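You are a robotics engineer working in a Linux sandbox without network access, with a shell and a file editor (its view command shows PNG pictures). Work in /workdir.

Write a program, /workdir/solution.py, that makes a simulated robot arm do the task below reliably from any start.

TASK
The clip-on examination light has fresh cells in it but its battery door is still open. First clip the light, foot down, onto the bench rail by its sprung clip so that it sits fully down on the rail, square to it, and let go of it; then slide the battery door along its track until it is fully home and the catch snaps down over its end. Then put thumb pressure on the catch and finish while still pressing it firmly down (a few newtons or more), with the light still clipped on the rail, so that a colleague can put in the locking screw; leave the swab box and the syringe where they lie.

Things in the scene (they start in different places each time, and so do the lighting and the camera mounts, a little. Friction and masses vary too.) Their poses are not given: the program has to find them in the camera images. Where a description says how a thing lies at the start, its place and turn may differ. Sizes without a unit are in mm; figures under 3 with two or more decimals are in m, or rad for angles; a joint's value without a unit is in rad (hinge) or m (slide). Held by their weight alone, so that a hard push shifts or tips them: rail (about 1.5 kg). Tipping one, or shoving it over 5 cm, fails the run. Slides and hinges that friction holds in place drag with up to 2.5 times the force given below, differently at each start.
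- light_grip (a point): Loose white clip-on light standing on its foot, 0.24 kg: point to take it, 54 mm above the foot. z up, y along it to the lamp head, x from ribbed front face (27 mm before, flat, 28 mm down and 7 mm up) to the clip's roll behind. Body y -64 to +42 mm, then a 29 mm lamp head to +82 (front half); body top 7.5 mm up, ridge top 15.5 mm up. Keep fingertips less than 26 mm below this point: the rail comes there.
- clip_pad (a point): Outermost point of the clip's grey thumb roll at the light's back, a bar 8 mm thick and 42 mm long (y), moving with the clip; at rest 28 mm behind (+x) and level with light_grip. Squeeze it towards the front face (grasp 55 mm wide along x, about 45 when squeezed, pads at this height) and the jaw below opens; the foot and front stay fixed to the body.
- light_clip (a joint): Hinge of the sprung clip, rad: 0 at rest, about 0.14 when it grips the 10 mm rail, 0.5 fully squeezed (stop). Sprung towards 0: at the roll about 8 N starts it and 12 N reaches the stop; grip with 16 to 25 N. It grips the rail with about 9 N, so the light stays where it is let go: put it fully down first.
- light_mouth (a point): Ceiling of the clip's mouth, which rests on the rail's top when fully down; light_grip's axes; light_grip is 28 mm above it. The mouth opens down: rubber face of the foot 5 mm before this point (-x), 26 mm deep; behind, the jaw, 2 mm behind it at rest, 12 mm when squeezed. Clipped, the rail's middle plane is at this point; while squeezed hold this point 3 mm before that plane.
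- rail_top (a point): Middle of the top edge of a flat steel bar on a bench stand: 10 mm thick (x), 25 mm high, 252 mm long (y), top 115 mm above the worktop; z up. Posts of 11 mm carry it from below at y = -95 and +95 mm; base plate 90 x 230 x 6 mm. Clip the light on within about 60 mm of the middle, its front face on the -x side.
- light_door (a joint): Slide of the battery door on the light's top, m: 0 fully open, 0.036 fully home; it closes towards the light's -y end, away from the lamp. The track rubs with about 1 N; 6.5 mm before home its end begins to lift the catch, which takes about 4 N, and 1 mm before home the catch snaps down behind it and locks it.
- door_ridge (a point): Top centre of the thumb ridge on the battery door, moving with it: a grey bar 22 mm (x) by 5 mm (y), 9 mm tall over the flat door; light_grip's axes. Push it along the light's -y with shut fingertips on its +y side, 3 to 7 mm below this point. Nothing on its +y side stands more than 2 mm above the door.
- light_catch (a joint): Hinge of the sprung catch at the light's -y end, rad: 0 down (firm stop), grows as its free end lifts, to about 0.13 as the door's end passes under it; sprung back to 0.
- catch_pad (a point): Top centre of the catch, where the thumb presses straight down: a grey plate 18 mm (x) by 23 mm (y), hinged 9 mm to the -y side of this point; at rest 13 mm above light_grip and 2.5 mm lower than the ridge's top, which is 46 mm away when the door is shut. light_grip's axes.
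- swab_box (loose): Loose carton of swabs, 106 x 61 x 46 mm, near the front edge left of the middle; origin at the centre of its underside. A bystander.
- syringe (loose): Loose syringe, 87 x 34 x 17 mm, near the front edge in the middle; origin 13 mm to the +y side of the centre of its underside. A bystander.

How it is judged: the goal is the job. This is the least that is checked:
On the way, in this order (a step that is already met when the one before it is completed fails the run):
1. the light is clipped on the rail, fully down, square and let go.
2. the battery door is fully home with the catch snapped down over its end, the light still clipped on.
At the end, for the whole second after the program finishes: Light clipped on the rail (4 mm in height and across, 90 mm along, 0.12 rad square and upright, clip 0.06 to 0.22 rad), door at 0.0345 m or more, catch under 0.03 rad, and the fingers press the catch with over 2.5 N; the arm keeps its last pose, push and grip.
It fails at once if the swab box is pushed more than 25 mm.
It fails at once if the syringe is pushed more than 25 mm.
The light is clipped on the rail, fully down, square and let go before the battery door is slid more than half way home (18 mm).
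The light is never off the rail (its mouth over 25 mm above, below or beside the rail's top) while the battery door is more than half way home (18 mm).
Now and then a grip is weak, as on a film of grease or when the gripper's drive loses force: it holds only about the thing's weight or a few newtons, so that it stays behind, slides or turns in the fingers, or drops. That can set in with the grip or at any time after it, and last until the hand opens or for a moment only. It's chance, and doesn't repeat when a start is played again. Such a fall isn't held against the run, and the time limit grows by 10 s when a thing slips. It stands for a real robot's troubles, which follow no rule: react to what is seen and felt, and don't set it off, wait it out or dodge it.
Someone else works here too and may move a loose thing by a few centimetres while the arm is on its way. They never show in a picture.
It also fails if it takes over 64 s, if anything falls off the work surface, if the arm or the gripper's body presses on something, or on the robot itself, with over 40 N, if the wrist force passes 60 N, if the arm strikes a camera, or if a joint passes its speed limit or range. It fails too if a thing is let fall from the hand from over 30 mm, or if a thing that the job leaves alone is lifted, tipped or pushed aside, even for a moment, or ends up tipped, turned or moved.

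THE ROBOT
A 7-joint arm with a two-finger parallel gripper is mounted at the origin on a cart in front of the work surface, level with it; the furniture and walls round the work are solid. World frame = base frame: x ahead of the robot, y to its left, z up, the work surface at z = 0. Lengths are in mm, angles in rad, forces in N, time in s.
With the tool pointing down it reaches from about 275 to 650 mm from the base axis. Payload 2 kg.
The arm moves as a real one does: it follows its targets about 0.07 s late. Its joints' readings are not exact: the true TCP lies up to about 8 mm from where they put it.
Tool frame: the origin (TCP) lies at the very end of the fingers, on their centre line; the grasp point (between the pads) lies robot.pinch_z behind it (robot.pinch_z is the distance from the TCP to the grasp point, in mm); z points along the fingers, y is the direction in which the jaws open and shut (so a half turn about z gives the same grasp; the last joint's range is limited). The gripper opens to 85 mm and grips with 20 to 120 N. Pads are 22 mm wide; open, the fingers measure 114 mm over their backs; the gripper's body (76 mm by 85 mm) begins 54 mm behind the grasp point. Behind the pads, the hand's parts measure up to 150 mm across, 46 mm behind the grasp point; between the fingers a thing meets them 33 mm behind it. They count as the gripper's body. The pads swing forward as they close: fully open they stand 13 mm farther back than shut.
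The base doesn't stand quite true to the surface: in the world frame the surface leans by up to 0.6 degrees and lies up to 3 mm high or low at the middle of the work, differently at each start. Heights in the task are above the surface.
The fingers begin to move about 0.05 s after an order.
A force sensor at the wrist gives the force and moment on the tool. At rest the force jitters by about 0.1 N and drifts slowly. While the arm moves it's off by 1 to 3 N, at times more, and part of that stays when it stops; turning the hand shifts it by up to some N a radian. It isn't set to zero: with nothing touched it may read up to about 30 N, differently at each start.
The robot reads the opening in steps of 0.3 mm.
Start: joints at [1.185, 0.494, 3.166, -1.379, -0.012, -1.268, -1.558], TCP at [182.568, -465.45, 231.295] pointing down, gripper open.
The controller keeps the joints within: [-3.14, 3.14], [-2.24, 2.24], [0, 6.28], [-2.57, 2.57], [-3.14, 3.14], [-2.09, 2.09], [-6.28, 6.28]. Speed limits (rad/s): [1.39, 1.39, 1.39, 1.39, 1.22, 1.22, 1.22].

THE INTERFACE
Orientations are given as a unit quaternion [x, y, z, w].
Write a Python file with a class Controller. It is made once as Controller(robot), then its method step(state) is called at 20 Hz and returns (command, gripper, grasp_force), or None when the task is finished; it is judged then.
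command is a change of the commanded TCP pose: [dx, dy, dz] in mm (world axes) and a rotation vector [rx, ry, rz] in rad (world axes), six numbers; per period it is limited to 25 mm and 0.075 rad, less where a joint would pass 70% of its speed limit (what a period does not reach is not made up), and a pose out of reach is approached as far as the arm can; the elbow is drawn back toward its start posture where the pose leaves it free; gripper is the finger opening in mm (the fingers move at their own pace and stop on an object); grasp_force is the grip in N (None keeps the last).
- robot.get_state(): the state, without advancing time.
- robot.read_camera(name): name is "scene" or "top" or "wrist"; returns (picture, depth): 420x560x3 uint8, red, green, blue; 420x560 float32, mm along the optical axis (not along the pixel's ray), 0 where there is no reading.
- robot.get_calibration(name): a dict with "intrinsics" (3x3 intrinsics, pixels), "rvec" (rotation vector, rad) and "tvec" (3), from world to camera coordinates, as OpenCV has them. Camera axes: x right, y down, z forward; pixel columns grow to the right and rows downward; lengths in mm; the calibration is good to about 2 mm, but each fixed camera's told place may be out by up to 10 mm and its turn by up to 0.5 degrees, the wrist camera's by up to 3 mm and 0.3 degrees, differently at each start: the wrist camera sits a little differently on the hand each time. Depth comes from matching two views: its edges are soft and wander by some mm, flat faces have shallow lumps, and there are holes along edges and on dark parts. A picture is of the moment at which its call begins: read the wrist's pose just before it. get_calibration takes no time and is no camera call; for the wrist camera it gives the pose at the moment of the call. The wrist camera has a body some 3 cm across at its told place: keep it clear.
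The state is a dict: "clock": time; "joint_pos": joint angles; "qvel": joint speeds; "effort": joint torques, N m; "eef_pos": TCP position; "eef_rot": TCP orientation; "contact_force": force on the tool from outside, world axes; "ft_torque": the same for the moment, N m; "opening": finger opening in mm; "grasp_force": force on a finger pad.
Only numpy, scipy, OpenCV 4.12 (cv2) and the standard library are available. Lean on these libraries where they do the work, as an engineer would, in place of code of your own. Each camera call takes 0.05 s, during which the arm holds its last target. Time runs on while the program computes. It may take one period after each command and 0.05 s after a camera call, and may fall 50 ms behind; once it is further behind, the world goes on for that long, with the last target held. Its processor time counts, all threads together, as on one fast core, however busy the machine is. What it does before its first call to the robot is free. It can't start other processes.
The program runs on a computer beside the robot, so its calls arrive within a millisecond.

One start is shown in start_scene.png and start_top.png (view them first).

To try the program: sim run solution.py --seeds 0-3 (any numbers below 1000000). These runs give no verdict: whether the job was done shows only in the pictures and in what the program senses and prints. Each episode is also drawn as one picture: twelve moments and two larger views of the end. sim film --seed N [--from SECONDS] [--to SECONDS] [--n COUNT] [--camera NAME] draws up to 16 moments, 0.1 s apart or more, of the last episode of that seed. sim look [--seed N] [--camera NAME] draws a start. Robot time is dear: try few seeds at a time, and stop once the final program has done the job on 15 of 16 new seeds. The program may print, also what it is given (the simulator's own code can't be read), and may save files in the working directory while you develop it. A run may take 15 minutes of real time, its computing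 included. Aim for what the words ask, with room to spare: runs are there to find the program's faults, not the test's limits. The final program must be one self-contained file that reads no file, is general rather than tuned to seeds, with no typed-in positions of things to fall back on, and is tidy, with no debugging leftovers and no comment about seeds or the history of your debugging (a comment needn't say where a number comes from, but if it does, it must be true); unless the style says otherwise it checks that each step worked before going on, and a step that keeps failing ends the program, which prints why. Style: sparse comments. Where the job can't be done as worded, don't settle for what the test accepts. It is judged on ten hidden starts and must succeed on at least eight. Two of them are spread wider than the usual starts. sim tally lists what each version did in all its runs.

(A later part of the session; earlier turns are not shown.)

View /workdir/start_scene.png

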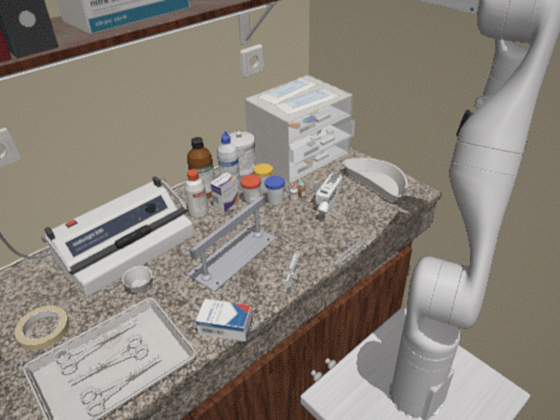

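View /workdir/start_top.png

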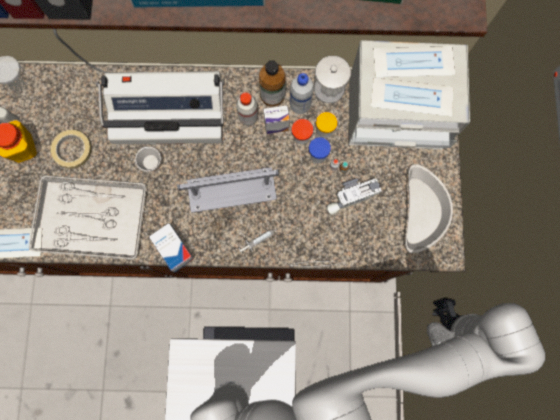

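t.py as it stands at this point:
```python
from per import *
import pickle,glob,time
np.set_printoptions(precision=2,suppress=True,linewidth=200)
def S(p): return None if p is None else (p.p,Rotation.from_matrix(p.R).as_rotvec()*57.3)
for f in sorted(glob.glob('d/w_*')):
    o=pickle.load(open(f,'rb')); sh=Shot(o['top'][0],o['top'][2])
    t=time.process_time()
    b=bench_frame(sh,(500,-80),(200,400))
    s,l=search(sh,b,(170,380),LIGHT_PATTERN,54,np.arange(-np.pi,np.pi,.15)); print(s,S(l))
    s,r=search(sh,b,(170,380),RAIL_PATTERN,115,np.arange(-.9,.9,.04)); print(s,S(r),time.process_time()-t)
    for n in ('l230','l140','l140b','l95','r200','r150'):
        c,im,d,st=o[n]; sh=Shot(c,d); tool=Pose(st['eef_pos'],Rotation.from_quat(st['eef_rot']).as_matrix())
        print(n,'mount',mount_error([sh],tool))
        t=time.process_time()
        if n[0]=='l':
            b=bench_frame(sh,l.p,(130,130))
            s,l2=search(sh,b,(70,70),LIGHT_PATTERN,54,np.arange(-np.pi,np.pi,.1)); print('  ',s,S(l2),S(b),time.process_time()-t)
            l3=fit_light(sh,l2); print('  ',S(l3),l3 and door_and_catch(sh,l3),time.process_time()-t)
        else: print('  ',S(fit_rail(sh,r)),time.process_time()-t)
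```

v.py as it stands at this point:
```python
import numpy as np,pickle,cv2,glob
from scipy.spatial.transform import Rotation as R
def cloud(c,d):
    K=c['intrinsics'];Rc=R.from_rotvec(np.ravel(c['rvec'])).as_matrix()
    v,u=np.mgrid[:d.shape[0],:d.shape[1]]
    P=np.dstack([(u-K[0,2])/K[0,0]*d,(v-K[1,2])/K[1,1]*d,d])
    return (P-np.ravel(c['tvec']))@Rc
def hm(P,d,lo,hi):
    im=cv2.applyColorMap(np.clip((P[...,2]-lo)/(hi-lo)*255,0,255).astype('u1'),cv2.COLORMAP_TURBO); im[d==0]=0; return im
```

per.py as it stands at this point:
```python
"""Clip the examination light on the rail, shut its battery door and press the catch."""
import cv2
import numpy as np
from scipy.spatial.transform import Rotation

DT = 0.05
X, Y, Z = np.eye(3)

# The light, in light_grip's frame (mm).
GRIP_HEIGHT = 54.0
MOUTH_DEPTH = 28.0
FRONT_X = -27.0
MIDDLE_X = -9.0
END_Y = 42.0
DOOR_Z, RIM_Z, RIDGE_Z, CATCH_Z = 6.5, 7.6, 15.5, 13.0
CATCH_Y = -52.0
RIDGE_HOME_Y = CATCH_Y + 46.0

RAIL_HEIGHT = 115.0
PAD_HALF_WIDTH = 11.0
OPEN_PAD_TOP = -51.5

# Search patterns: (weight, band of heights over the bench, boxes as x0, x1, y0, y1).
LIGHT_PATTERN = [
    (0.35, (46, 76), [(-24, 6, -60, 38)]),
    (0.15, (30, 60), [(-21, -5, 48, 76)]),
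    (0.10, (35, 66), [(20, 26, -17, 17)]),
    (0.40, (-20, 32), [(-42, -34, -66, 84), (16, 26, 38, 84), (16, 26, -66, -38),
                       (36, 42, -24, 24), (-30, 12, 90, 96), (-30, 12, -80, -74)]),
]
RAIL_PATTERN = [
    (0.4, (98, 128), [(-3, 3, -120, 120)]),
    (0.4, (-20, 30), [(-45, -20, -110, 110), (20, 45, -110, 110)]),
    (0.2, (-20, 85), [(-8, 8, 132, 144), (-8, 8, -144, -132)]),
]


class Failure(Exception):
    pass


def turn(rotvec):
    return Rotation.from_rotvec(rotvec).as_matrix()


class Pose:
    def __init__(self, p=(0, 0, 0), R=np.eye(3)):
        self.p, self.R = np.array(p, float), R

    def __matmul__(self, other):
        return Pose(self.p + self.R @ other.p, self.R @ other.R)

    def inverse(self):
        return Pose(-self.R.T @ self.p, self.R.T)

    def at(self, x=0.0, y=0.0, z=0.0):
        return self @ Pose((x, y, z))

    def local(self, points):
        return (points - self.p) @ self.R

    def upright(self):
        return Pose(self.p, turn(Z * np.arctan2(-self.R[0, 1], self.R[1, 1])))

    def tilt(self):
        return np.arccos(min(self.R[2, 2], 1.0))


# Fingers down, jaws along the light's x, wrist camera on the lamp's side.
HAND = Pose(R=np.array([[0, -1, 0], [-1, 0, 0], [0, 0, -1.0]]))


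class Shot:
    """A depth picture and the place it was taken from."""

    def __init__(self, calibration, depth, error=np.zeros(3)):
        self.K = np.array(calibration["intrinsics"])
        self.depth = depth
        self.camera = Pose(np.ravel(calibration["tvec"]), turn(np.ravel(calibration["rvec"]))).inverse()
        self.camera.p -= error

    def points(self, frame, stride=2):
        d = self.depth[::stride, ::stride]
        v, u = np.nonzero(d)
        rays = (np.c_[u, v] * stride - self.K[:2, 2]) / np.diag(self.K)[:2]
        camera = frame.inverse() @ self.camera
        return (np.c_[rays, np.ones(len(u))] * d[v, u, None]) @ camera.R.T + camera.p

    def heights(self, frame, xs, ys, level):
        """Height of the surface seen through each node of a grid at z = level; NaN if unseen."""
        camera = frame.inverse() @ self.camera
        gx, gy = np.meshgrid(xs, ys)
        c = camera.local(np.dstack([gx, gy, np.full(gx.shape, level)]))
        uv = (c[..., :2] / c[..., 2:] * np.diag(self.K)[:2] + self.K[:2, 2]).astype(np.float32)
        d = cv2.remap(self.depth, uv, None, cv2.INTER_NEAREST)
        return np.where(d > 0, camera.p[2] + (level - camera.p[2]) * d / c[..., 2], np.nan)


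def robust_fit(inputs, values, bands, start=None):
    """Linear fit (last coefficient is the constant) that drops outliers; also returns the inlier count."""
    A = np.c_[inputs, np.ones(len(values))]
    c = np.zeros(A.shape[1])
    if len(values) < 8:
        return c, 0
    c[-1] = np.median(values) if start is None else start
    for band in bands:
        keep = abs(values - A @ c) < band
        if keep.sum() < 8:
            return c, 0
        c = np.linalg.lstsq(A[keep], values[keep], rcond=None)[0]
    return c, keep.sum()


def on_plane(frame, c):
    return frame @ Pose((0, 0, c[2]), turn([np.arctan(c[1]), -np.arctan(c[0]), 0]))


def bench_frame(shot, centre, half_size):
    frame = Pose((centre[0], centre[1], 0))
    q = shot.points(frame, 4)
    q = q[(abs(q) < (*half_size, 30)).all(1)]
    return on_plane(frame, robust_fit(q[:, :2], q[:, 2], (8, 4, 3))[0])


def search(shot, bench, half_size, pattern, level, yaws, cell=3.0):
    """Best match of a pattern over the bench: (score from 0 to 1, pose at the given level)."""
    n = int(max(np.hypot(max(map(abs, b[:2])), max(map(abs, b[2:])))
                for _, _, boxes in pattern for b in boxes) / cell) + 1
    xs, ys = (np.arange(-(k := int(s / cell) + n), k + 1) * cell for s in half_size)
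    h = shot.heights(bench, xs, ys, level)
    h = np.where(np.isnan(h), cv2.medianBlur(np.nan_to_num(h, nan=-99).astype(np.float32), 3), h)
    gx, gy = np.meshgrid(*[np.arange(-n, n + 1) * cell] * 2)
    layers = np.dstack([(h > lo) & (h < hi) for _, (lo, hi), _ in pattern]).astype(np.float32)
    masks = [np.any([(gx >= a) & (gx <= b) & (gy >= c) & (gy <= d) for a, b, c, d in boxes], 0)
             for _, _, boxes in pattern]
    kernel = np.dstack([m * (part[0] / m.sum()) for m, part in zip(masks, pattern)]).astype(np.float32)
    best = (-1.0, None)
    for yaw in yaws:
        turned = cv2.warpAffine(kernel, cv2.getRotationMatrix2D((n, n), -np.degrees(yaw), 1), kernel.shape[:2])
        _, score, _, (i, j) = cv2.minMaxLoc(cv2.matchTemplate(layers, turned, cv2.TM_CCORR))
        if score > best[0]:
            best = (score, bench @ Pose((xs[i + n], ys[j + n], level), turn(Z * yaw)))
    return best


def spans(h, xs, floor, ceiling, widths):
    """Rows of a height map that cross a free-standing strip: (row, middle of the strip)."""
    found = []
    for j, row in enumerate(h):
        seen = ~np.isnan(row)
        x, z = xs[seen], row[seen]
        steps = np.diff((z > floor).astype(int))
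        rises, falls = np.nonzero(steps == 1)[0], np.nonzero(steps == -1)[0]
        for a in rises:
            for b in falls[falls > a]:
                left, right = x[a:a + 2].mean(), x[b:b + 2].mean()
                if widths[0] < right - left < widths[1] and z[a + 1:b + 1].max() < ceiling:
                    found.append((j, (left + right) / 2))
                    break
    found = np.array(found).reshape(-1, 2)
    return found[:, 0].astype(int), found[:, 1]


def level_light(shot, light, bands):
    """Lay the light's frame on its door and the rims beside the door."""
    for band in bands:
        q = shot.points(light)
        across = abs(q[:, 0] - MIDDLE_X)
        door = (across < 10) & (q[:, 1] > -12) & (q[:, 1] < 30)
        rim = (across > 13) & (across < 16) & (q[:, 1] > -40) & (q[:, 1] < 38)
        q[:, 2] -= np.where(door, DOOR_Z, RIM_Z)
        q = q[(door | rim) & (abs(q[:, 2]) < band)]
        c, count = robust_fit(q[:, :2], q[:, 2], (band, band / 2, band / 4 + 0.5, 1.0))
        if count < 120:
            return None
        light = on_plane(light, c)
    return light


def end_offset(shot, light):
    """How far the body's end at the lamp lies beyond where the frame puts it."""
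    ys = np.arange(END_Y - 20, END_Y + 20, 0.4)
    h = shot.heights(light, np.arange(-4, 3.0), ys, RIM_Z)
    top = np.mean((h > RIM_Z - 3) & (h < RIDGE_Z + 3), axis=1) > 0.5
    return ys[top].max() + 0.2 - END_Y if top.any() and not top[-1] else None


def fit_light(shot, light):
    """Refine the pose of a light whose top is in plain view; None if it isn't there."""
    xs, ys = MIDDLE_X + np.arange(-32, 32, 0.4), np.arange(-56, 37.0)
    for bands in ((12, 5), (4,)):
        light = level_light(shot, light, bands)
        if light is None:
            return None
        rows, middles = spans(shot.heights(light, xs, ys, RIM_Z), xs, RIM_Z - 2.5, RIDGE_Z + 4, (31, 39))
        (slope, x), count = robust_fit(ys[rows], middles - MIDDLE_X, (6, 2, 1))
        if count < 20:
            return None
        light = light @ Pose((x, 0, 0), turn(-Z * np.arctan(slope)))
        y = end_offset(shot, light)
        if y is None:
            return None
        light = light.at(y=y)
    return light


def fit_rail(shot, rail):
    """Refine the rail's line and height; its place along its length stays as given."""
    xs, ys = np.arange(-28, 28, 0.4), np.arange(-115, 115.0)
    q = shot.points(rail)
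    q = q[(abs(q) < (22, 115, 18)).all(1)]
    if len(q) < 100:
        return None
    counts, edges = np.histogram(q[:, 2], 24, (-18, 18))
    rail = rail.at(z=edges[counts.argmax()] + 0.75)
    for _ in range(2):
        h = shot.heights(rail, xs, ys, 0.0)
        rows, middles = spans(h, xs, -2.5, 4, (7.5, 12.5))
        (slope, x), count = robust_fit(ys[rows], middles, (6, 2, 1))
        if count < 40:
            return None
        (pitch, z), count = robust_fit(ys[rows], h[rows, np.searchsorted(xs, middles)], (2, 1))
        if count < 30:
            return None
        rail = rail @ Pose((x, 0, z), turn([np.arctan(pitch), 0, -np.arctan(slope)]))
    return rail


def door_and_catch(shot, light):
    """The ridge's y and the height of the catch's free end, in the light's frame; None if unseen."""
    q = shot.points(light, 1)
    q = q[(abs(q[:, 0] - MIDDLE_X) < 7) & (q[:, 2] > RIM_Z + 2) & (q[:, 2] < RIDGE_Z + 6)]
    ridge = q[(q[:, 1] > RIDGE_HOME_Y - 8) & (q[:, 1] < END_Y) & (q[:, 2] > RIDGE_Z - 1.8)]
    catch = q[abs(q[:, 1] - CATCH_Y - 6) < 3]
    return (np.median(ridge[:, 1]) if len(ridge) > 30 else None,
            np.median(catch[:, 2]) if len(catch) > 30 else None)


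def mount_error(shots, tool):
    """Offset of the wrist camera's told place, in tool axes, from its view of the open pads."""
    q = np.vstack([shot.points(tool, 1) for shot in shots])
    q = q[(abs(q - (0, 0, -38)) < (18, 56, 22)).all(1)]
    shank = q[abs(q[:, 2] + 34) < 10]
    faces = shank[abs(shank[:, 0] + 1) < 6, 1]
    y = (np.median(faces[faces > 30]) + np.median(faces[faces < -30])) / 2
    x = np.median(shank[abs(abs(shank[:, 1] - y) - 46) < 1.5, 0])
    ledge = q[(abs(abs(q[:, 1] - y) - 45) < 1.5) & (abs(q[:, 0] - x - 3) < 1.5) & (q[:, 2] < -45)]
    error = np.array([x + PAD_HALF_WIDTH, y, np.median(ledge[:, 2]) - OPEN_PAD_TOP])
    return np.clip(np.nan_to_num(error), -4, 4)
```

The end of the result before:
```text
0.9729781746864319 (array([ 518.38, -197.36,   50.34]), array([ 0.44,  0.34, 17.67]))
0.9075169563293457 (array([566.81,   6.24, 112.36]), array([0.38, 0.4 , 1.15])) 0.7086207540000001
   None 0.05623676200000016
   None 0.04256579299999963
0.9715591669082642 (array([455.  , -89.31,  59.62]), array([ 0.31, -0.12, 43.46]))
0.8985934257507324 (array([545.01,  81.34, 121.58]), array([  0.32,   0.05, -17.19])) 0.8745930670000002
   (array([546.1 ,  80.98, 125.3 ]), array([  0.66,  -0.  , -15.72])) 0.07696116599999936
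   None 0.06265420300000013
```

```bash
cd /workdir; cat > t2.py <<'E'
from per import *
import pickle,glob
np.set_printoptions(precision=1,suppress=True,linewidth=250)
for f,r in zip(sorted(glob.glob('d/w_*')),[Pose((566.8,6,112),turn(Z*.02)),Pose((545,81,121),turn(Z*-.3))]):
    o=pickle.load(open(f,'rb'))
    for n in('r200','r150'):
        c,im,d,st=o[n]; sh=Shot(c,d)
        q=sh.points(r); q=q[(abs(q)<(40,115,18)).all(1)]; print(np.histogram(q[:,2],24,(-18,18))[0], np.percentile(q[:,0],[1,50,99]))
        z=np.median(q[:,2]); xs=np.arange(-30,30,.4)
        h=sh.heights(r.at(z=z),xs,np.array([-40,0,40.]),0)
        for row in h: k=np.nonzero(row>-60)[0]; print(xs[k[0]],row[k[0]-3:k[-1]+4])
E
python3 t2.py
```

```text
[   6    7    7    9    5    6    6    6    7   14    9   15   15   16   19   51  175 1006  384    1    0    3    0    0] [ 6.3 12.6 19.1]
8.799999999999862 [-98.2 -66.8 -66.8 -23.3  -3.8  -0.5  -0.5   0.5   0.6   0.6  -0.1   1.4  -0.1  -0.1   0.1  -0.3   0.7   0.7   0.3  -1.1   1.    1.   -0.4  -0.2   0.    0.   -1.5 -16.    nan   nan   nan]
7.999999999999865 [-104.1  -82.9    nan  -15.3   -1.4   -1.4   -0.7    0.2   -0.1   -0.1    0.2   -0.4    0.3    0.3    0.2    0.4   -0.8   -0.    -0.     0.4   -0.1    0.3    0.3    2.    -0.1    0.1    0.1   -6.5  -26.6  -67.6 -100.4 -100.4]
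7.999999999999865 [   nan    nan    nan   -1.8   -0.2    0.1    0.1    0.8   -0.2    0.     0.4    0.4   -0.7    0.2   -0.5    0.3    0.3    1.3    0.8   -1.8   -1.8    0.2    1.     0.6   -3.    -3.   -23.7  -71.1 -103.9 -109.7]
[   9    6    8    6    8   17   12   14    9   22   15   21   21   27   32   37  220 1467  338    5    1    2    3    1] [ 5.8 12.4 18.1]
8.799999999999862 [-103.6  -81.5    nan  -16.6   -1.1    0.6    0.6    0.6   -0.1    0.3    1.3   -0.3    0.1   -0.3    0.3    1.1    0.4    0.4    0.6    0.6   -0.6    1.    -0.6    0.4   -0.1    0.8   -2.9  -23.7    nan  -95.8  -95.8]
8.399999999999864 [-107.5 -102.3    nan  -24.3   -4.     0.3   -0.2    1.3    1.1    0.     0.     0.9   -0.2   -0.    -0.2    0.8   -0.1    1.    -2.1   -0.3    0.1    1.4    0.4   -0.1   -0.1   -3.2    nan    nan -103.2]
7.199999999999868 [-108.1 -101.9    nan   -8.    -2.4    0.3    0.6    0.5   -0.4    1.7    0.6   -0.1    0.5    1.4    0.3    0.9   -0.7   -0.2   -0.1   -0.7    0.9    2.2   -0.2   -0.4    1.6   -0.5   -1.6  -12.8    nan  -80.5 -103.8]
[ 15   7  12  18   6  26  15  22  27  23  20  31  56 213 738 619  61   0   0   1   1   2   1   1] [-6.6  0.9  7. ]
-2.8000000000000966 [-104.7 -104.7  -76.9  -31.8   -6.    -6.    -1.    -0.5    0.9    0.9   -1.1   -1.5   -0.3   -0.3    1.2   -0.    -1.3   -1.3   -0.6   -1.5   -0.8   -0.8   -0.8   -0.3   -2.    -2.    -2.7   -8.5  -23.     nan    nan  -89.5]
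-4.400000000000091 [-108.4 -104.7  -76.3  -29.3  -29.2   -5.4   -0.3   -0.6   -0.4   -0.4   -0.1    0.8    0.7    0.7   -0.3    0.6    1.     1.1    1.1    2.     0.9    0.6   -0.1   -0.1   -1.5   -0.4   -2.    -6.3   -6.3  -14.2    nan  -62.6  -62.6]
-5.200000000000088 [-106.  -105.6  -88.1  -46.8  -14.5  -14.5   -0.1    0.7    0.5    0.8    0.8   -0.     1.2    0.7   -0.7    1.3    1.3    1.     1.2    1.3    1.6    1.6    1.1    0.6    0.3   -0.3   -1.8   -1.8   -8.4    nan    nan -102.9]
[  13   17   16   18   16   19   14   20   31   45   35   44   60  209 1113  829   50    1    0    0    0    0    1    0] [-6.5  0.8  6.6]
-2.8000000000000966 [-109.9 -105.8  -76.8  -28.    -4.5   -1.5    1.3   -0.5   -1.3   -0.3   -0.3   -0.9   -0.3   -0.8    1.    -0.7    0.3   -0.1   -0.3   -0.6   -1.    -1.2   -0.9   -1.5   -0.2   -0.6   -1.7   -1.7   -3.   -10.5  -19.   -36.9  -67.9  -84.8  -88.5]
-3.200000000000095 [-104.5    nan    nan   -4.7   -0.7    0.9   -0.1   -0.2    1.2    0.5   -1.2   -0.2   -0.2   -0.4    0.6   -0.1    0.8   -0.    -0.1    0.6    0.1    0.8   -0.    -0.5   -0.1   -2.8   -2.9   -7.5  -14.5  -32.8  -64.3  -95.1 -107.9]
-4.8000000000000895 [ -74.4    nan    nan   -0.8    1.3   -0.2   -0.2   -0.8    0.4    1.     1.2    1.8    0.5    0.3    0.6    0.8    0.8   -0.3    0.7    0.7    1.2    0.4    0.5    0.6    0.6    0.1   -1.5   -5.9  -11.9  -24.2  -55.8  -92.6 -106.9 -109.6]
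```

```bash
cd /workdir; python3 - <<'E'
s=open('per.py').read()
s=s.replace('(row, middle of the strip)','row numbers, middles and heights')
s=s.replace("found.append((j, (left + right) / 2))","found.append((j, (left + right) / 2, np.median(z[a + 1:b + 1])))")
s=s.replace("""reshape(-1, 2)
    return found[:, 0].astype(int), found[:, 1]""","""reshape(-1, 3)
    return found[:, 0].astype(int), found[:, 1], found[:, 2]""")
s=s.replace("rows, middles = spans(shot","rows, middles, _ = spans(shot")
s=s.replace("""        h = shot.heights(rail, xs, ys, 0.0)
        rows, middles = spans(h, xs, -2.5, 4, (7.5, 12.5))""","""        rows, middles, tops = spans(shot.heights(rail, xs, ys, 0.0), xs, -5, 6, (7.5, 14))""")
s=s.replace("h[rows, np.searchsorted(xs, middles)]","tops")
s=s.replace("np.arange(-28, 28, 0.4), np.arange(-115","np.arange(-36, 36, 0.4), np.arange(-115").replace("(22, 115, 18)","(30, 115, 18)")
open('per.py','w').write(s)
E
python3 t.py | grep -A1 '^r'; cat per.py ctl.py dbg.py > dev.py; sim run dev.py --seeds 1
```

```text
r200 mount [ 0.04  1.2  -0.45]
   (array([579.77,   6.44, 120.53]), array([-0.04,  0.39,  2.33])) 0.08217896399999969
r150 mount [ 0.03  1.21 -0.53]
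   (array([579.74,   6.44, 120.39]), array([-0.02,  0.39,  2.28])) 0.07078975399999976
--
r200 mount [ 0.62 -1.85 -0.87]
   (array([546.16,  80.97, 125.03]), array([  0.65,  -0.  , -15.72])) 0.0853280940000003
r150 mount [ 0.54 -1.79 -0.92]
   (array([546.2 ,  80.95, 124.91]), array([  0.71,  -0.01, -15.65])) 0.07972111100000046
seed 1: ran (28.54 s, 0.64 s of it while the program computed)
  peaks (forces smoothed over 0.04 s; joint_speed as a share of its limit): {'wrist_N': 16.47, 'joint_speed': 0.57}
  printed:
    d/r_1799213834277.pkl
      0.1 s  0.9342803955078125 0.9689732193946838 [ 0.081  1.187 -0.661]
      5.5 s  grip 45.072 23.720941702975225
      5.5 s  held [ -0.829  -4.453 -12.771] [ 0.004  0.098 -0.   ] 45.072
      7.2 s  held [ -0.829  -4.453 -12.712] [0.002 0.094 0.   ] 45.072
      8.7 s  held [ -0.829  -4.452 -12.665] [0.001 0.097 0.   ] 45.072
      8.7 s  rail [580.166   5.217 120.122] [565.925   5.267 112.072] [-0.002  0.008  0.042] [0.006 0.008 0.   ]
     12.7 s  seat True [-2.606  0.001 27.837] [-1.02   0.299  4.181]
     12.7 s  held [ -0.829  -4.454 -12.736] [ 0.001  0.094 -0.   ] 45.072
     15.3 s  on rail [-0.168 -2.4   28.074] [-0.002 -0.009 -0.003] ridge 21.44200174439152 catch 12.785741795126455
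     20.0 s  door False [-9.147  9.677 10.924] [-0.651  3.926  0.011]
     21.8 s  on rail [ 0.012 -4.418 26.893] [-0.086 -0.027  0.007] ridge -3.6786828874627617 catch 10.883459377119891
     27.2 s  press True [ -6.803 -49.341   9.298] [-1.477  0.395  3.865]
seed 1 drawn, picture: /workdir/pics/film_6_1.png
1 run
```

View /workdir/pics/film_6_1.png

```bash
cd /workdir; cat > lg.py <<'E'
import sys,pickle,glob
from v import *
np.set_printoptions(precision=2,suppress=True,linewidth=200)
def load(k):
    fs=sorted(glob.glob('d/r_*')); return pickle.load(open(fs[int(k)] if len(k)<4 else [f for f in fs if k in f][0],'rb'))
if __name__=='__main__':
  o=load(sys.argv[1]); rp,rR=o['rail']
  if sys.argv[2]=='s':
    ims=[]
    for n,c,im,d,st in o['shots']:
        if n!='wrist' or st['clock']<float(sys.argv[3]) or st['clock']>float(sys.argv[4]): continue
        im=im[...,::-1].copy(); cv2.putText(im,'%.1f'%st['clock'],(5,20),0,.7,(0,0,255),2); ims.append(im)
    while len(ims)%3: ims.append(ims[0]*0)
    cv2.imwrite('m.png',np.vstack([np.hstack(ims[i:i+3]) for i in range(0,len(ims),3)]))
  else:
    f0=None
    for st,c in o['log'][::int(sys.argv[4]) if len(sys.argv)>4 else 1]:
        if float(sys.argv[2])<=st['clock']<=float(sys.argv[3]):
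            if f0 is None: f0=st['contact_force']
            print('%.2f'%st['clock'],(st['eef_pos']-rp)@rR,(st['contact_force']-f0)@rR,'%.1f %.1f'%(st['opening'],st['grasp_force']),c and round(c[1],1))
E
python3 lg.py -1 s 1 99; python3 lg.py -1 4.3 5.7 2; python3 lg.py -1 10 14; python3 lg.py -1 17 20.6;python3 lg.py -1 25 28
```

View /workdir/m.png

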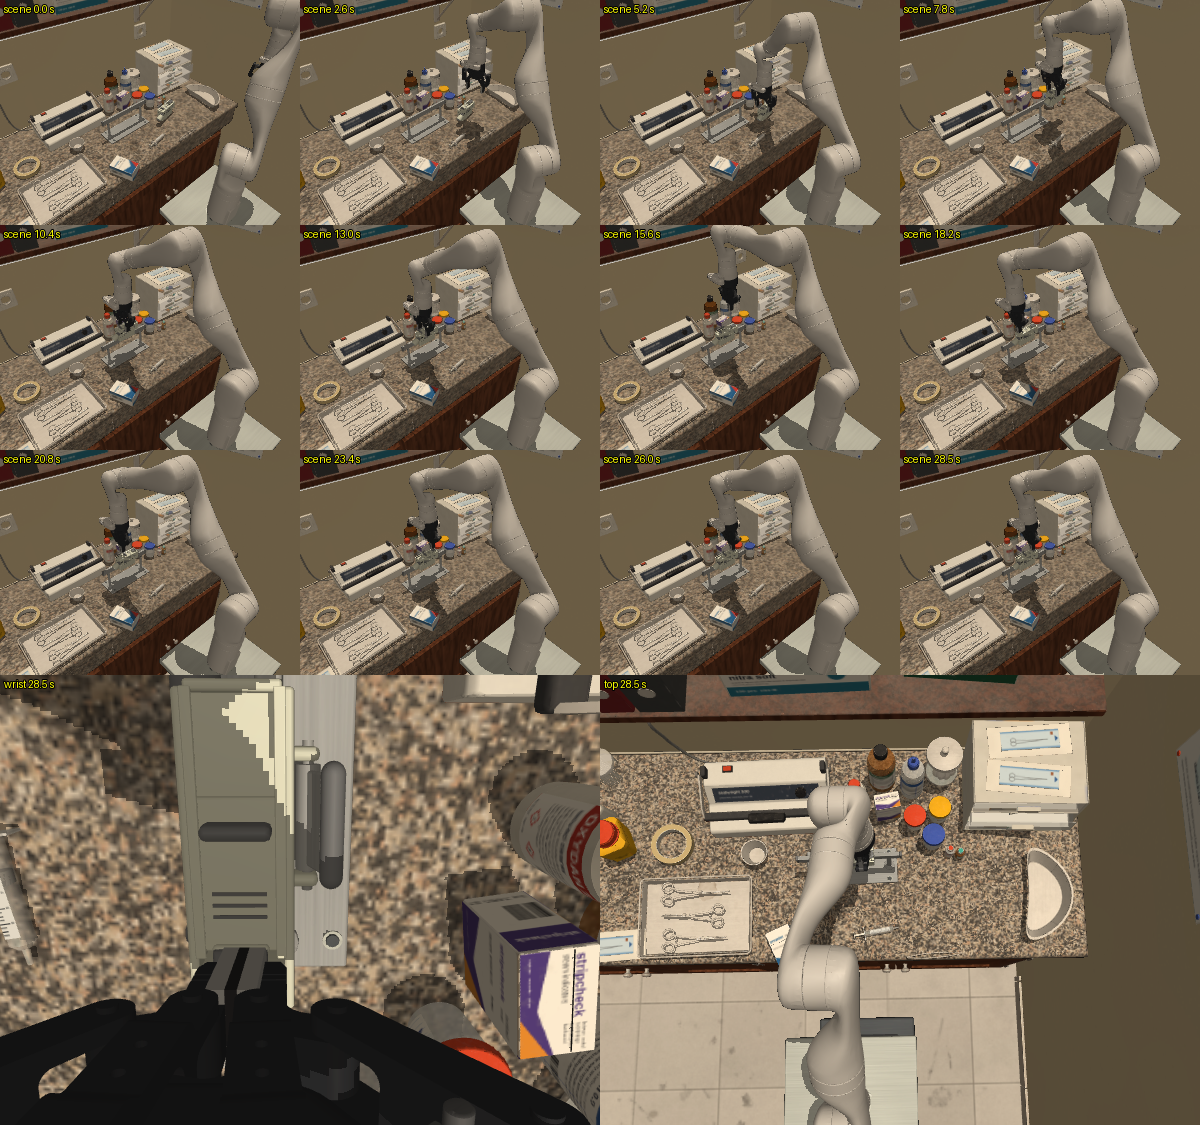

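```text
4.39 [ -54.6  -212.05  -35.2 ] [0. 0. 0.] 67.9 0.0 68.0
4.49 [ -54.53 -211.92  -42.31] [ 0.17  0.77 -0.55] 67.9 0.0 68.0
4.59 [ -54.56 -211.71  -51.44] [ 0.24 -0.47 -0.7 ] 67.9 0.0 68.0
4.69 [ -54.63 -211.44  -61.17] [ 0.89 -0.89 -2.18] 67.9 0.0 68.0
4.79 [ -54.72 -211.19  -70.05] [-0.28 -0.1  -1.4 ] 67.9 0.0 68.0
4.89 [ -54.83 -210.98  -76.67] [ 0.3   0.03 -2.15] 67.9 0.0 68.0
4.99 [ -54.89 -210.88  -79.69] [-0.08 -0.2  -1.66] 67.9 0.0 68.0
5.09 [ -54.84 -210.9   -79.78] [ 0.02  0.09 -1.23] 67.9 0.0 68.0
5.24 [ -54.63 -211.02  -79.39] [ 0.06  0.33 -1.31] 67.9 0.0 0
5.34 [ -54.58 -211.03  -79.31] [2.16 0.96 0.77] 55.1 3.0 0
5.44 [ -53.44 -211.36  -75.91] [-2.07  1.52  5.82] 45.1 23.6 0
5.54 [ -53.47 -211.32  -75.99] [-1.97  1.32  7.18] 45.1 23.7 0
5.69 [ -53.6  -211.29  -75.64] [ 0.54 -0.2  -2.05] 45.1 22.2 0
10.04 [-6.63 -0.8  46.2 ] [0. 0. 0.] 45.1 22.6 0
10.09 [-6.62 -0.8  46.19] [0.02 0.24 0.1 ] 45.1 22.6 0
10.14 [-6.61 -0.8  46.08] [ 0.08 -0.07  0.37] 45.1 22.6 0
10.19 [-6.57 -0.81 45.74] [0.12 0.47 0.52] 45.1 22.6 0
10.24 [-6.54 -0.81 45.08] [0.13 0.06 0.58] 45.1 22.6 0
10.29 [-6.57 -0.8  44.11] [ 0.72 -0.29  0.33] 45.1 22.6 0
10.34 [-6.54 -0.81 42.93] [ 0.52 -0.25  0.29] 45.1 22.6 0
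10.39 [-6.53 -0.81 41.53] [0.16 0.06 0.17] 45.1 22.6 0
10.44 [-6.53 -0.81 39.96] [0.06 0.07 0.88] 45.1 22.6 0
10.49 [-6.54 -0.81 38.23] [ 0.54 -0.07 -0.01] 45.1 22.6 0
10.54 [-6.55 -0.82 36.4 ] [-0.14 -0.14 -0.4 ] 45.1 22.6 0
10.59 [-6.56 -0.82 34.5 ] [ 0.54  0.12 -0.15] 45.1 22.6 0
10.64 [-6.57 -0.82 32.57] [ 0.14 -0.3  -0.26] 45.1 22.6 0
10.69 [-6.58 -0.82 30.63] [-0.07 -0.4   0.04] 45.1 22.6 0
10.74 [-6.59 -0.83 28.71] [ 0.2   0.24 -0.14] 45.1 22.6 0
10.79 [-6.6  -0.82 26.85] [-0.11  0.71  0.1 ] 45.1 22.6 0
10.84 [-6.61 -0.83 25.08] [-0.32  0.62  0.3 ] 45.1 22.6 0
10.89 [-6.62 -0.83 23.42] [ 0.08  0.34 -0.21] 45.1 22.6 0
10.94 [-6.63 -0.84 21.92] [0.19 0.62 0.49] 45.1 22.6 0
10.99 [-6.64 -0.83 20.6 ] [ 0.29 -0.14  0.07] 45.1 22.6 0
11.04 [-6.65 -0.83 19.5 ] [-0.28 -0.13  0.18] 45.1 22.6 0
11.09 [-6.64 -0.84 18.67] [-0.18 -0.14 -0.  ] 45.1 22.6 0
11.14 [-6.63 -0.84 18.11] [ 0.2   0.22 -0.43] 45.1 22.6 0
11.19 [-6.67 -0.84 17.81] [ 0.01  0.25 -0.  ] 45.1 22.6 0
11.24 [-6.67 -0.84 17.77] [ 0.02  0.23 -0.16] 45.1 22.6 0
11.29 [-6.64 -0.84 17.82] [0.25 0.01 0.1 ] 45.1 22.6 0
11.34 [-6.61 -0.84 17.88] [ 0.    0.13 -0.04] 45.1 22.6 0
11.39 [-6.59 -0.84 17.93] [ 0.31  0.05 -0.06] 45.1 22.6 0
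11.44 [-6.58 -0.85 17.96] [ 0.18 -0.14  0.05] 45.1 22.6 0
11.49 [-6.57 -0.84 17.97] [ 0.15  0.02 -0.05] 45.1 22.6 0
11.54 [-6.57 -0.84 17.96] [-0.02  0.08  0.2 ] 45.1 22.6 0
11.59 [-6.54 -0.84 17.83] [-0.09 -0.02  0.1 ] 45.1 22.6 0
11.64 [-6.53 -0.84 17.6 ] [ 0.15 -0.11  0.04] 45.1 22.6 0
11.69 [-6.54 -0.84 17.34] [-0.08  0.02 -0.22] 45.1 22.6 0
11.74 [-6.55 -0.84 17.07] [ 0.28 -0.08  0.06] 45.1 22.6 0
11.79 [-6.56 -0.84 16.8 ] [ 0.18  0.11 -0.13] 45.1 22.6 0
11.84 [-6.56 -0.84 16.55] [-0.07 -0.2   0.31] 45.1 22.6 0
11.89 [-6.56 -0.84 16.3 ] [0.13 0.14 0.17] 45.1 22.6 0
11.94 [-6.56 -0.84 16.04] [ 0.14 -0.13  0.1 ] 45.1 22.6 0
11.99 [-6.56 -0.84 15.79] [ 0.38 -0.36  0.09] 45.1 22.6 0
12.04 [-6.56 -0.83 15.54] [ 0.43 -0.08  0.06] 45.1 22.6 0
12.09 [-6.55 -0.84 15.29] [ 0.36 -0.02 -0.09] 45.1 22.6 0
12.14 [-6.55 -0.83 15.04] [ 0.07  0.19 -0.06] 45.1 22.6 0
12.19 [-6.5  -0.83 14.93] [-0.27  0.17  1.51] 45.1 22.7 0
12.24 [-6.39 -0.84 14.9 ] [-0.31  0.09  2.07] 45.1 22.7 0
12.29 [-6.28 -0.84 14.88] [-0.3   0.11  2.51] 45.1 22.8 0
12.34 [-6.18 -0.84 14.85] [-0.41 -0.1   2.69] 45.1 22.8 0
12.39 [-6.09 -0.84 14.83] [-0.43 -0.07  3.21] 45.1 22.8 0
12.44 [-5.99 -0.84 14.8 ] [-0.65 -0.05  3.93] 45.1 22.9 0
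12.49 [-5.9  -0.84 14.78] [-0.97  0.15  4.55] 45.1 22.9 0
12.54 [-5.81 -0.84 14.76] [-1.02  0.16  4.45] 45.1 22.9 0
12.59 [-5.77 -0.85 14.79] [-0.75  0.44  4.14] 45.1 22.9 0
12.64 [-5.77 -0.85 14.78] [-0.9   0.15  3.98] 45.1 22.8 0
12.69 [-5.77 -0.84 14.79] [-0.83  0.31  4.15] 45.1 22.8 45.8
12.79 [-5.77 -0.85 14.78] [-1.26  0.2   4.18] 45.1 22.9 46.5
12.84 [-5.43 -0.85 14.61] [-0.69  0.29  3.81] 45.7 13.5 47.2
12.89 [-4.91 -0.85 14.37] [-0.65  0.1   3.36] 46.6 13.3 47.9
12.94 [-4.34 -0.85 14.13] [-0.79  0.32  3.24] 47.3 13.0 48.6
12.99 [-3.75 -0.84 13.92] [-0.83 -0.18  2.89] 47.9 12.6 49.3
13.04 [-3.17 -0.85 13.71] [-0.91  0.17  2.46] 48.5 12.3 50.0
13.09 [-2.59 -0.84 13.51] [-0.05  0.69  0.44] 49.1 11.4 50.7
13.14 [-2.02 -0.84 13.31] [-0.08  0.51  0.4 ] 50.1 11.0 51.4
13.19 [-1.53 -0.82 13.14] [-2.2   0.34  1.18] 50.7 11.1 52.1
13.24 [-1.41 -0.8  12.82] [-2.39  0.28  1.6 ] 51.3 10.9 68.0
13.29 [-1.22 -0.81 12.6 ] [-2.87  0.48  2.06] 52.0 6.6 68.0
13.34 [-0.39 -0.84 12.95] [0.55 0.01 2.47] 57.9 0.0 68.0
13.39 [ 0.33 -0.86 13.58] [0.05 0.41 2.56] 65.1 0.0 68.0
13.44 [ 0.62 -0.86 13.98] [-0.22 -0.12  2.65] 67.9 0.0 68.0
13.49 [ 0.72 -0.86 14.18] [-0.05  0.19  2.71] 67.9 0.0 68.0
13.54 [ 0.74 -0.86 14.28] [0.07 0.25 2.74] 67.9 0.0 68.0
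13.59 [ 0.76 -0.86 14.33] [0.18 0.06 2.78] 67.9 0.0 68.0
13.64 [ 0.71 -0.86 14.44] [0.18 0.2  2.13] 67.9 0.0 68.0
13.69 [ 0.59 -0.85 15.12] [ 0.31 -0.02  1.41] 67.9 0.0 68.0
13.74 [ 0.38 -0.86 17.12] [ 0.56 -0.21  1.94] 67.9 0.0 68.0
13.79 [ 0.23 -0.88 20.68] [ 0.42 -0.25  1.65] 67.9 0.0 68.0
13.84 [ 0.19 -0.9  25.54] [0.46 0.02 1.02] 67.9 0.0 68.0
13.89 [ 0.23 -0.87 31.24] [ 0.24 -0.99  1.99] 67.9 0.0 68.0
13.94 [ 0.31 -0.87 37.33] [-0.11  0.55  2.44] 67.9 0.0 68.0
13.99 [ 0.41 -0.88 43.36] [0.64 0.07 2.87] 67.9 0.0 68.0
17.04 [-9.02 36.3  49.12] [0. 0. 0.] 0.0 0.0 0
17.09 [-9.01 36.36 47.54] [ 0.04  0.16 -0.25] 0.0 0.0 0
17.14 [-9.03 36.4  45.71] [-0.05  0.43 -0.31] 0.0 0.0 0
17.19 [-9.08 36.45 43.81] [ 0.14  0.83 -1.02] 0.0 0.0 0
17.24 [-9.14 36.51 42.01] [ 0.2  -0.09 -0.94] 0.0 0.0 0
17.29 [-9.19 36.57 40.46] [ 0.28 -0.2  -0.59] 0.0 0.0 0
17.34 [-9.26 36.61 39.32] [ 0.03 -0.21 -1.44] 0.0 0.0 0
17.39 [-9.25 36.64 38.76] [ 0.22 -0.18 -0.91] 0.0 0.0 0
17.44 [-9.29 36.64 38.6 ] [ 0.16  0.12 -0.34] 0.0 0.0 0
17.49 [-9.27 36.64 38.66] [ 0.36  0.05 -0.26] 0.0 0.0 0
17.54 [-9.22 36.64 38.74] [ 0.13  0.28 -0.19] 0.0 0.0 0
17.59 [-9.19 36.63 38.81] [ 0.22  0.25 -0.25] 0.0 0.0 0
17.64 [-9.18 36.63 38.85] [ 0.14  0.17 -0.34] 0.0 0.0 0
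17.69 [-9.17 36.63 38.87] [ 0.23  0.35 -0.41] 0.0 0.0 0
17.74 [-9.17 36.47 38.88] [ 0.15  0.93 -0.31] 0.0 0.0 0
17.79 [-9.17 35.89 38.89] [ 0.26  0.58 -0.33] 0.0 0.0 0
17.84 [-9.18 34.73 38.89] [ 0.26  0.71 -0.11] 0.0 0.0 0
17.89 [-9.18 33.4  38.89] [0.41 1.89 0.22] 0.0 0.9 0
17.94 [-9.19 32.65 38.92] [ 0.37  2.19 -0.27] 0.0 0.9 0
17.99 [-9.21 31.86 38.92] [-0.01  2.12 -0.34] 0.0 0.9 0
18.04 [-9.22 30.85 38.92] [ 0.07  2.42 -0.41] 0.0 0.9 0
18.09 [-9.24 29.7  38.92] [ 0.5   1.66 -0.19] 0.0 0.9 0
18.14 [-9.26 28.5  38.92] [ 0.2   1.94 -0.3 ] 0.0 0.9 0
18.19 [-9.27 27.26 38.91] [0.34 2.   0.21] 0.0 0.9 0
18.24 [-9.28 26.02 38.91] [0.2  2.22 0.26] 0.0 0.9 0
18.29 [-9.29 24.78 38.9 ] [ 0.08  2.05 -0.47] 0.0 0.9 0
18.34 [-9.31 23.53 38.9 ] [ 0.25  2.22 -0.06] 0.0 0.9 0
18.39 [-9.32 22.28 38.9 ] [ 0.41  1.92 -0.4 ] 0.0 0.9 0
18.44 [-9.34 21.03 38.89] [-0.25  2.28  0.16] 0.0 0.9 0
18.49 [-9.35 19.78 38.89] [-0.64  2.27  0.09] 0.0 0.9 0
18.54 [-9.36 18.53 38.89] [-0.64  1.93  0.22] 0.0 0.9 0
18.59 [-9.38 17.28 38.88] [-0.41  2.36 -0.47] 0.0 0.9 0
18.64 [-9.4  16.09 38.88] [-0.12  1.5   0.06] 0.0 0.9 0
18.69 [-9.41 15.24 38.87] [ 0.05  1.51 -0.12] 0.0 0.8 0
18.74 [-9.42 14.78 38.87] [-0.41  1.79 -0.12] 0.0 0.8 0
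18.79 [-9.43 14.45 38.87] [-0.42  2.02 -0.2 ] 0.0 0.8 0
18.84 [-9.43 14.12 38.87] [-0.35  2.14 -0.18] 0.0 0.8 0
18.89 [-9.44 13.77 38.87] [-0.44  1.79 -0.01] 0.0 0.8 0
18.94 [-9.45 13.4  38.87] [-0.34  1.67 -0.15] 0.0 0.8 0
18.99 [-9.46 13.01 38.87] [-0.35  2.   -0.28] 0.0 0.8 0
19.04 [-9.47 12.62 38.87] [-0.52  1.68 -0.3 ] 0.0 0.8 0
19.09 [-9.47 12.22 38.86] [-0.42  1.71 -0.29] 0.0 0.8 0
19.14 [-9.48 11.83 38.86] [-0.41  1.55 -0.25] 0.0 0.8 0
19.19 [-9.48 11.42 38.86] [-0.54  1.81 -0.19] 0.0 0.8 0
19.24 [-9.49 11.02 38.86] [-0.16  2.15 -0.1 ] 0.0 1.0 0
19.29 [-9.49 10.82 38.86] [-0.24  2.83 -0.36] 0.0 1.3 0
19.34 [-9.5  10.76 38.87] [-0.44  3.15 -0.29] 0.0 1.4 0
19.39 [-9.5  10.68 38.88] [-0.23  3.31 -0.26] 0.0 1.6 0
19.44 [-9.5  10.6  38.88] [-0.31  3.87 -0.24] 0.0 1.8 0
19.49 [-9.51 10.53 38.88] [-0.32  3.91 -0.04] 0.0 1.9 0
19.54 [-9.51 10.4  38.88] [-0.55  3.81 -0.14] 0.0 1.9 0
19.59 [-9.51 10.23 38.88] [-0.56  4.13 -0.16] 0.0 2.1 0
19.64 [-9.52 10.01 38.89] [-0.82  4.12  0.12] 0.0 2.1 0
19.69 [-9.53  9.77 38.89] [-0.83  4.39  0.17] 0.0 2.2 0
19.74 [-9.53  9.51 38.89] [-0.75  4.46 -0.02] 0.0 2.2 0
19.79 [-9.49  9.12 38.9 ] [-0.16  4.11 -0.32] 0.0 2.1 0
19.84 [-9.45  8.64 38.9 ] [-0.26  4.05 -0.26] 0.0 2.1 0
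19.89 [-9.43  8.17 38.9 ] [-0.25  4.53 -0.41] 0.0 2.0 0
19.94 [-9.4   7.74 38.9 ] [-0.23  4.3  -0.39] 0.0 2.0 0
19.99 [-9.38  7.33 38.9 ] [-0.29  4.21 -0.32] 0.0 2.1 0
20.04 [-9.36  7.21 38.9 ] [-0.38  2.86 -0.24] 0.0 1.7 0
20.09 [-9.33  7.52 38.89] [-0.01  0.84 -0.6 ] 0.0 0.0 0
20.14 [-9.29  7.41 38.9 ] [-0.13  1.21 -0.3 ] 0.0 0.5 0
20.19 [-9.3   7.37 38.9 ] [-0.08  1.58 -0.53] 0.0 0.6 0
20.24 [-9.3   7.35 38.89] [-0.03  1.62 -0.52] 0.0 0.7 0
20.29 [-9.33  7.35 38.96] [ 0.14  1.86 -1.11] 0.0 0.7 0
20.34 [-9.42  7.32 39.37] [ 0.5   1.62 -2.38] 0.0 0.6 0
20.39 [-9.61  7.01 40.83] [ 0.23 -0.08 -0.86] 0.0 0.0 0
20.44 [-9.67  6.46 43.59] [ 0.84  0.73 -1.6 ] 0.0 0.0 0
20.49 [-9.63  6.14 47.07] [ 0.26  0.15 -1.02] 0.0 0.0 0
20.54 [-9.54  6.01 50.77] [0.47 0.47 0.42] 0.0 0.0 0
20.59 [-9.42  5.95 54.19] [-0.18 -0.66  0.02] 0.0 0.0 0
25.04 [ -6.95 -53.01  41.67] [0. 0. 0.] 0.0 0.0 0
25.09 [ -6.95 -53.    41.47] [ 0.38 -0.08  0.05] 0.0 0.0 0
25.14 [ -6.95 -53.    41.28] [0.23 0.06 0.45] 0.0 0.2 0
25.19 [ -6.92 -53.    41.18] [-0.   -0.03  0.9 ] 0.0 0.5 0
25.24 [ -6.89 -52.99  41.13] [-0.36  0.1   1.36] 0.0 0.7 0
25.29 [ -6.88 -52.99  41.08] [-0.44  0.26  1.75] 0.0 0.9 0
25.34 [ -6.87 -52.98  41.01] [-0.6   0.32  1.44] 0.0 0.8 0
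25.39 [ -6.86 -52.94  40.88] [-0.99  0.39  1.64] 0.0 0.9 0
25.44 [ -6.86 -52.92  40.74] [-0.85  0.24  1.93] 0.0 1.0 0
25.49 [ -6.85 -52.88  40.59] [-0.86  0.31  1.84] 0.0 1.1 0
25.54 [ -6.84 -52.85  40.45] [-0.9   0.24  1.84] 0.0 1.1 0
25.59 [ -6.84 -52.82  40.31] [-1.2   0.51  2.85] 0.0 1.5 0
25.64 [ -6.82 -52.83  40.29] [-1.13  0.38  2.96] 0.0 1.5 0
25.69 [ -6.8  -52.82  40.24] [-1.31  0.58  3.52] 0.0 1.9 0
25.74 [ -6.77 -52.82  40.21] [-1.65  0.43  3.92] 0.0 2.0 0
25.79 [ -6.76 -52.83  40.19] [-1.74  0.54  4.04] 0.0 2.2 0
25.84 [ -6.77 -52.82  40.22] [-1.58  0.6   3.8 ] 0.0 2.0 0
25.89 [ -6.77 -52.82  40.23] [-1.6   0.6   3.74] 0.0 1.9 0
25.94 [ -6.77 -52.82  40.22] [-1.59  0.59  3.91] 0.0 1.9 0
25.99 [ -6.77 -52.83  40.23] [-1.61  0.55  3.79] 0.0 1.9 0
26.04 [ -6.77 -52.83  40.23] [-1.61  0.49  3.74] 0.0 1.9 0
26.09 [ -6.77 -52.82  40.23] [-1.62  0.52  3.79] 0.0 1.9 0
26.14 [ -6.77 -52.82  40.23] [-1.52  0.47  3.61] 0.0 1.9 0
26.19 [ -6.76 -52.82  40.23] [-1.69  0.55  3.63] 0.0 1.9 0
26.24 [ -6.77 -52.82  40.23] [-1.47  0.55  3.63] 0.0 1.9 0
26.29 [ -6.77 -52.82  40.23] [-1.56  0.6   3.69] 0.0 1.9 0
26.34 [ -6.77 -52.82  40.23] [-1.52  0.68  3.82] 0.0 1.9 0
26.39 [ -6.77 -52.82  40.23] [-1.63  0.55  3.68] 0.0 1.9 0
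26.44 [ -6.77 -52.82  40.22] [-1.57  0.53  3.7 ] 0.0 1.9 0
26.49 [ -6.77 -52.82  40.23] [-1.58  0.53  3.62] 0.0 1.9 0
26.54 [ -6.77 -52.83  40.23] [-1.6   0.67  3.57] 0.0 1.9 0
26.59 [ -6.77 -52.82  40.23] [-1.65  0.67  3.75] 0.0 1.9 0
26.64 [ -6.77 -52.83  40.23] [-1.61  0.56  3.72] 0.0 1.9 0
26.69 [ -6.76 -52.82  40.23] [-1.77  0.59  3.87] 0.0 1.9 0
26.74 [ -6.77 -52.82  40.23] [-1.53  0.44  3.56] 0.0 1.9 0
26.79 [ -6.77 -52.82  40.23] [-1.56  0.64  3.77] 0.0 1.9 0
26.84 [ -6.77 -52.83  40.23] [-1.7   0.6   3.68] 0.0 1.9 0
26.89 [ -6.78 -52.82  40.22] [-1.73  0.5   3.68] 0.0 1.9 0
26.94 [ -6.77 -52.82  40.23] [-1.69  0.61  3.58] 0.0 1.9 0
26.99 [ -6.77 -52.82  40.23] [-1.52  0.72  3.69] 0.0 1.9 0
27.04 [ -6.77 -52.83  40.23] [-1.6   0.53  3.73] 0.0 1.9 0
27.09 [ -6.77 -52.83  40.23] [-1.63  0.59  3.63] 0.0 1.9 0
27.14 [ -6.77 -52.82  40.23] [-1.66  0.62  3.62] 0.0 1.9 0
27.19 [ -6.77 -52.83  40.23] [-1.59  0.65  3.81] 0.0 1.9 0
27.24 [ -6.77 -52.83  40.23] [-1.6   0.66  3.74] 0.0 1.9 None
```

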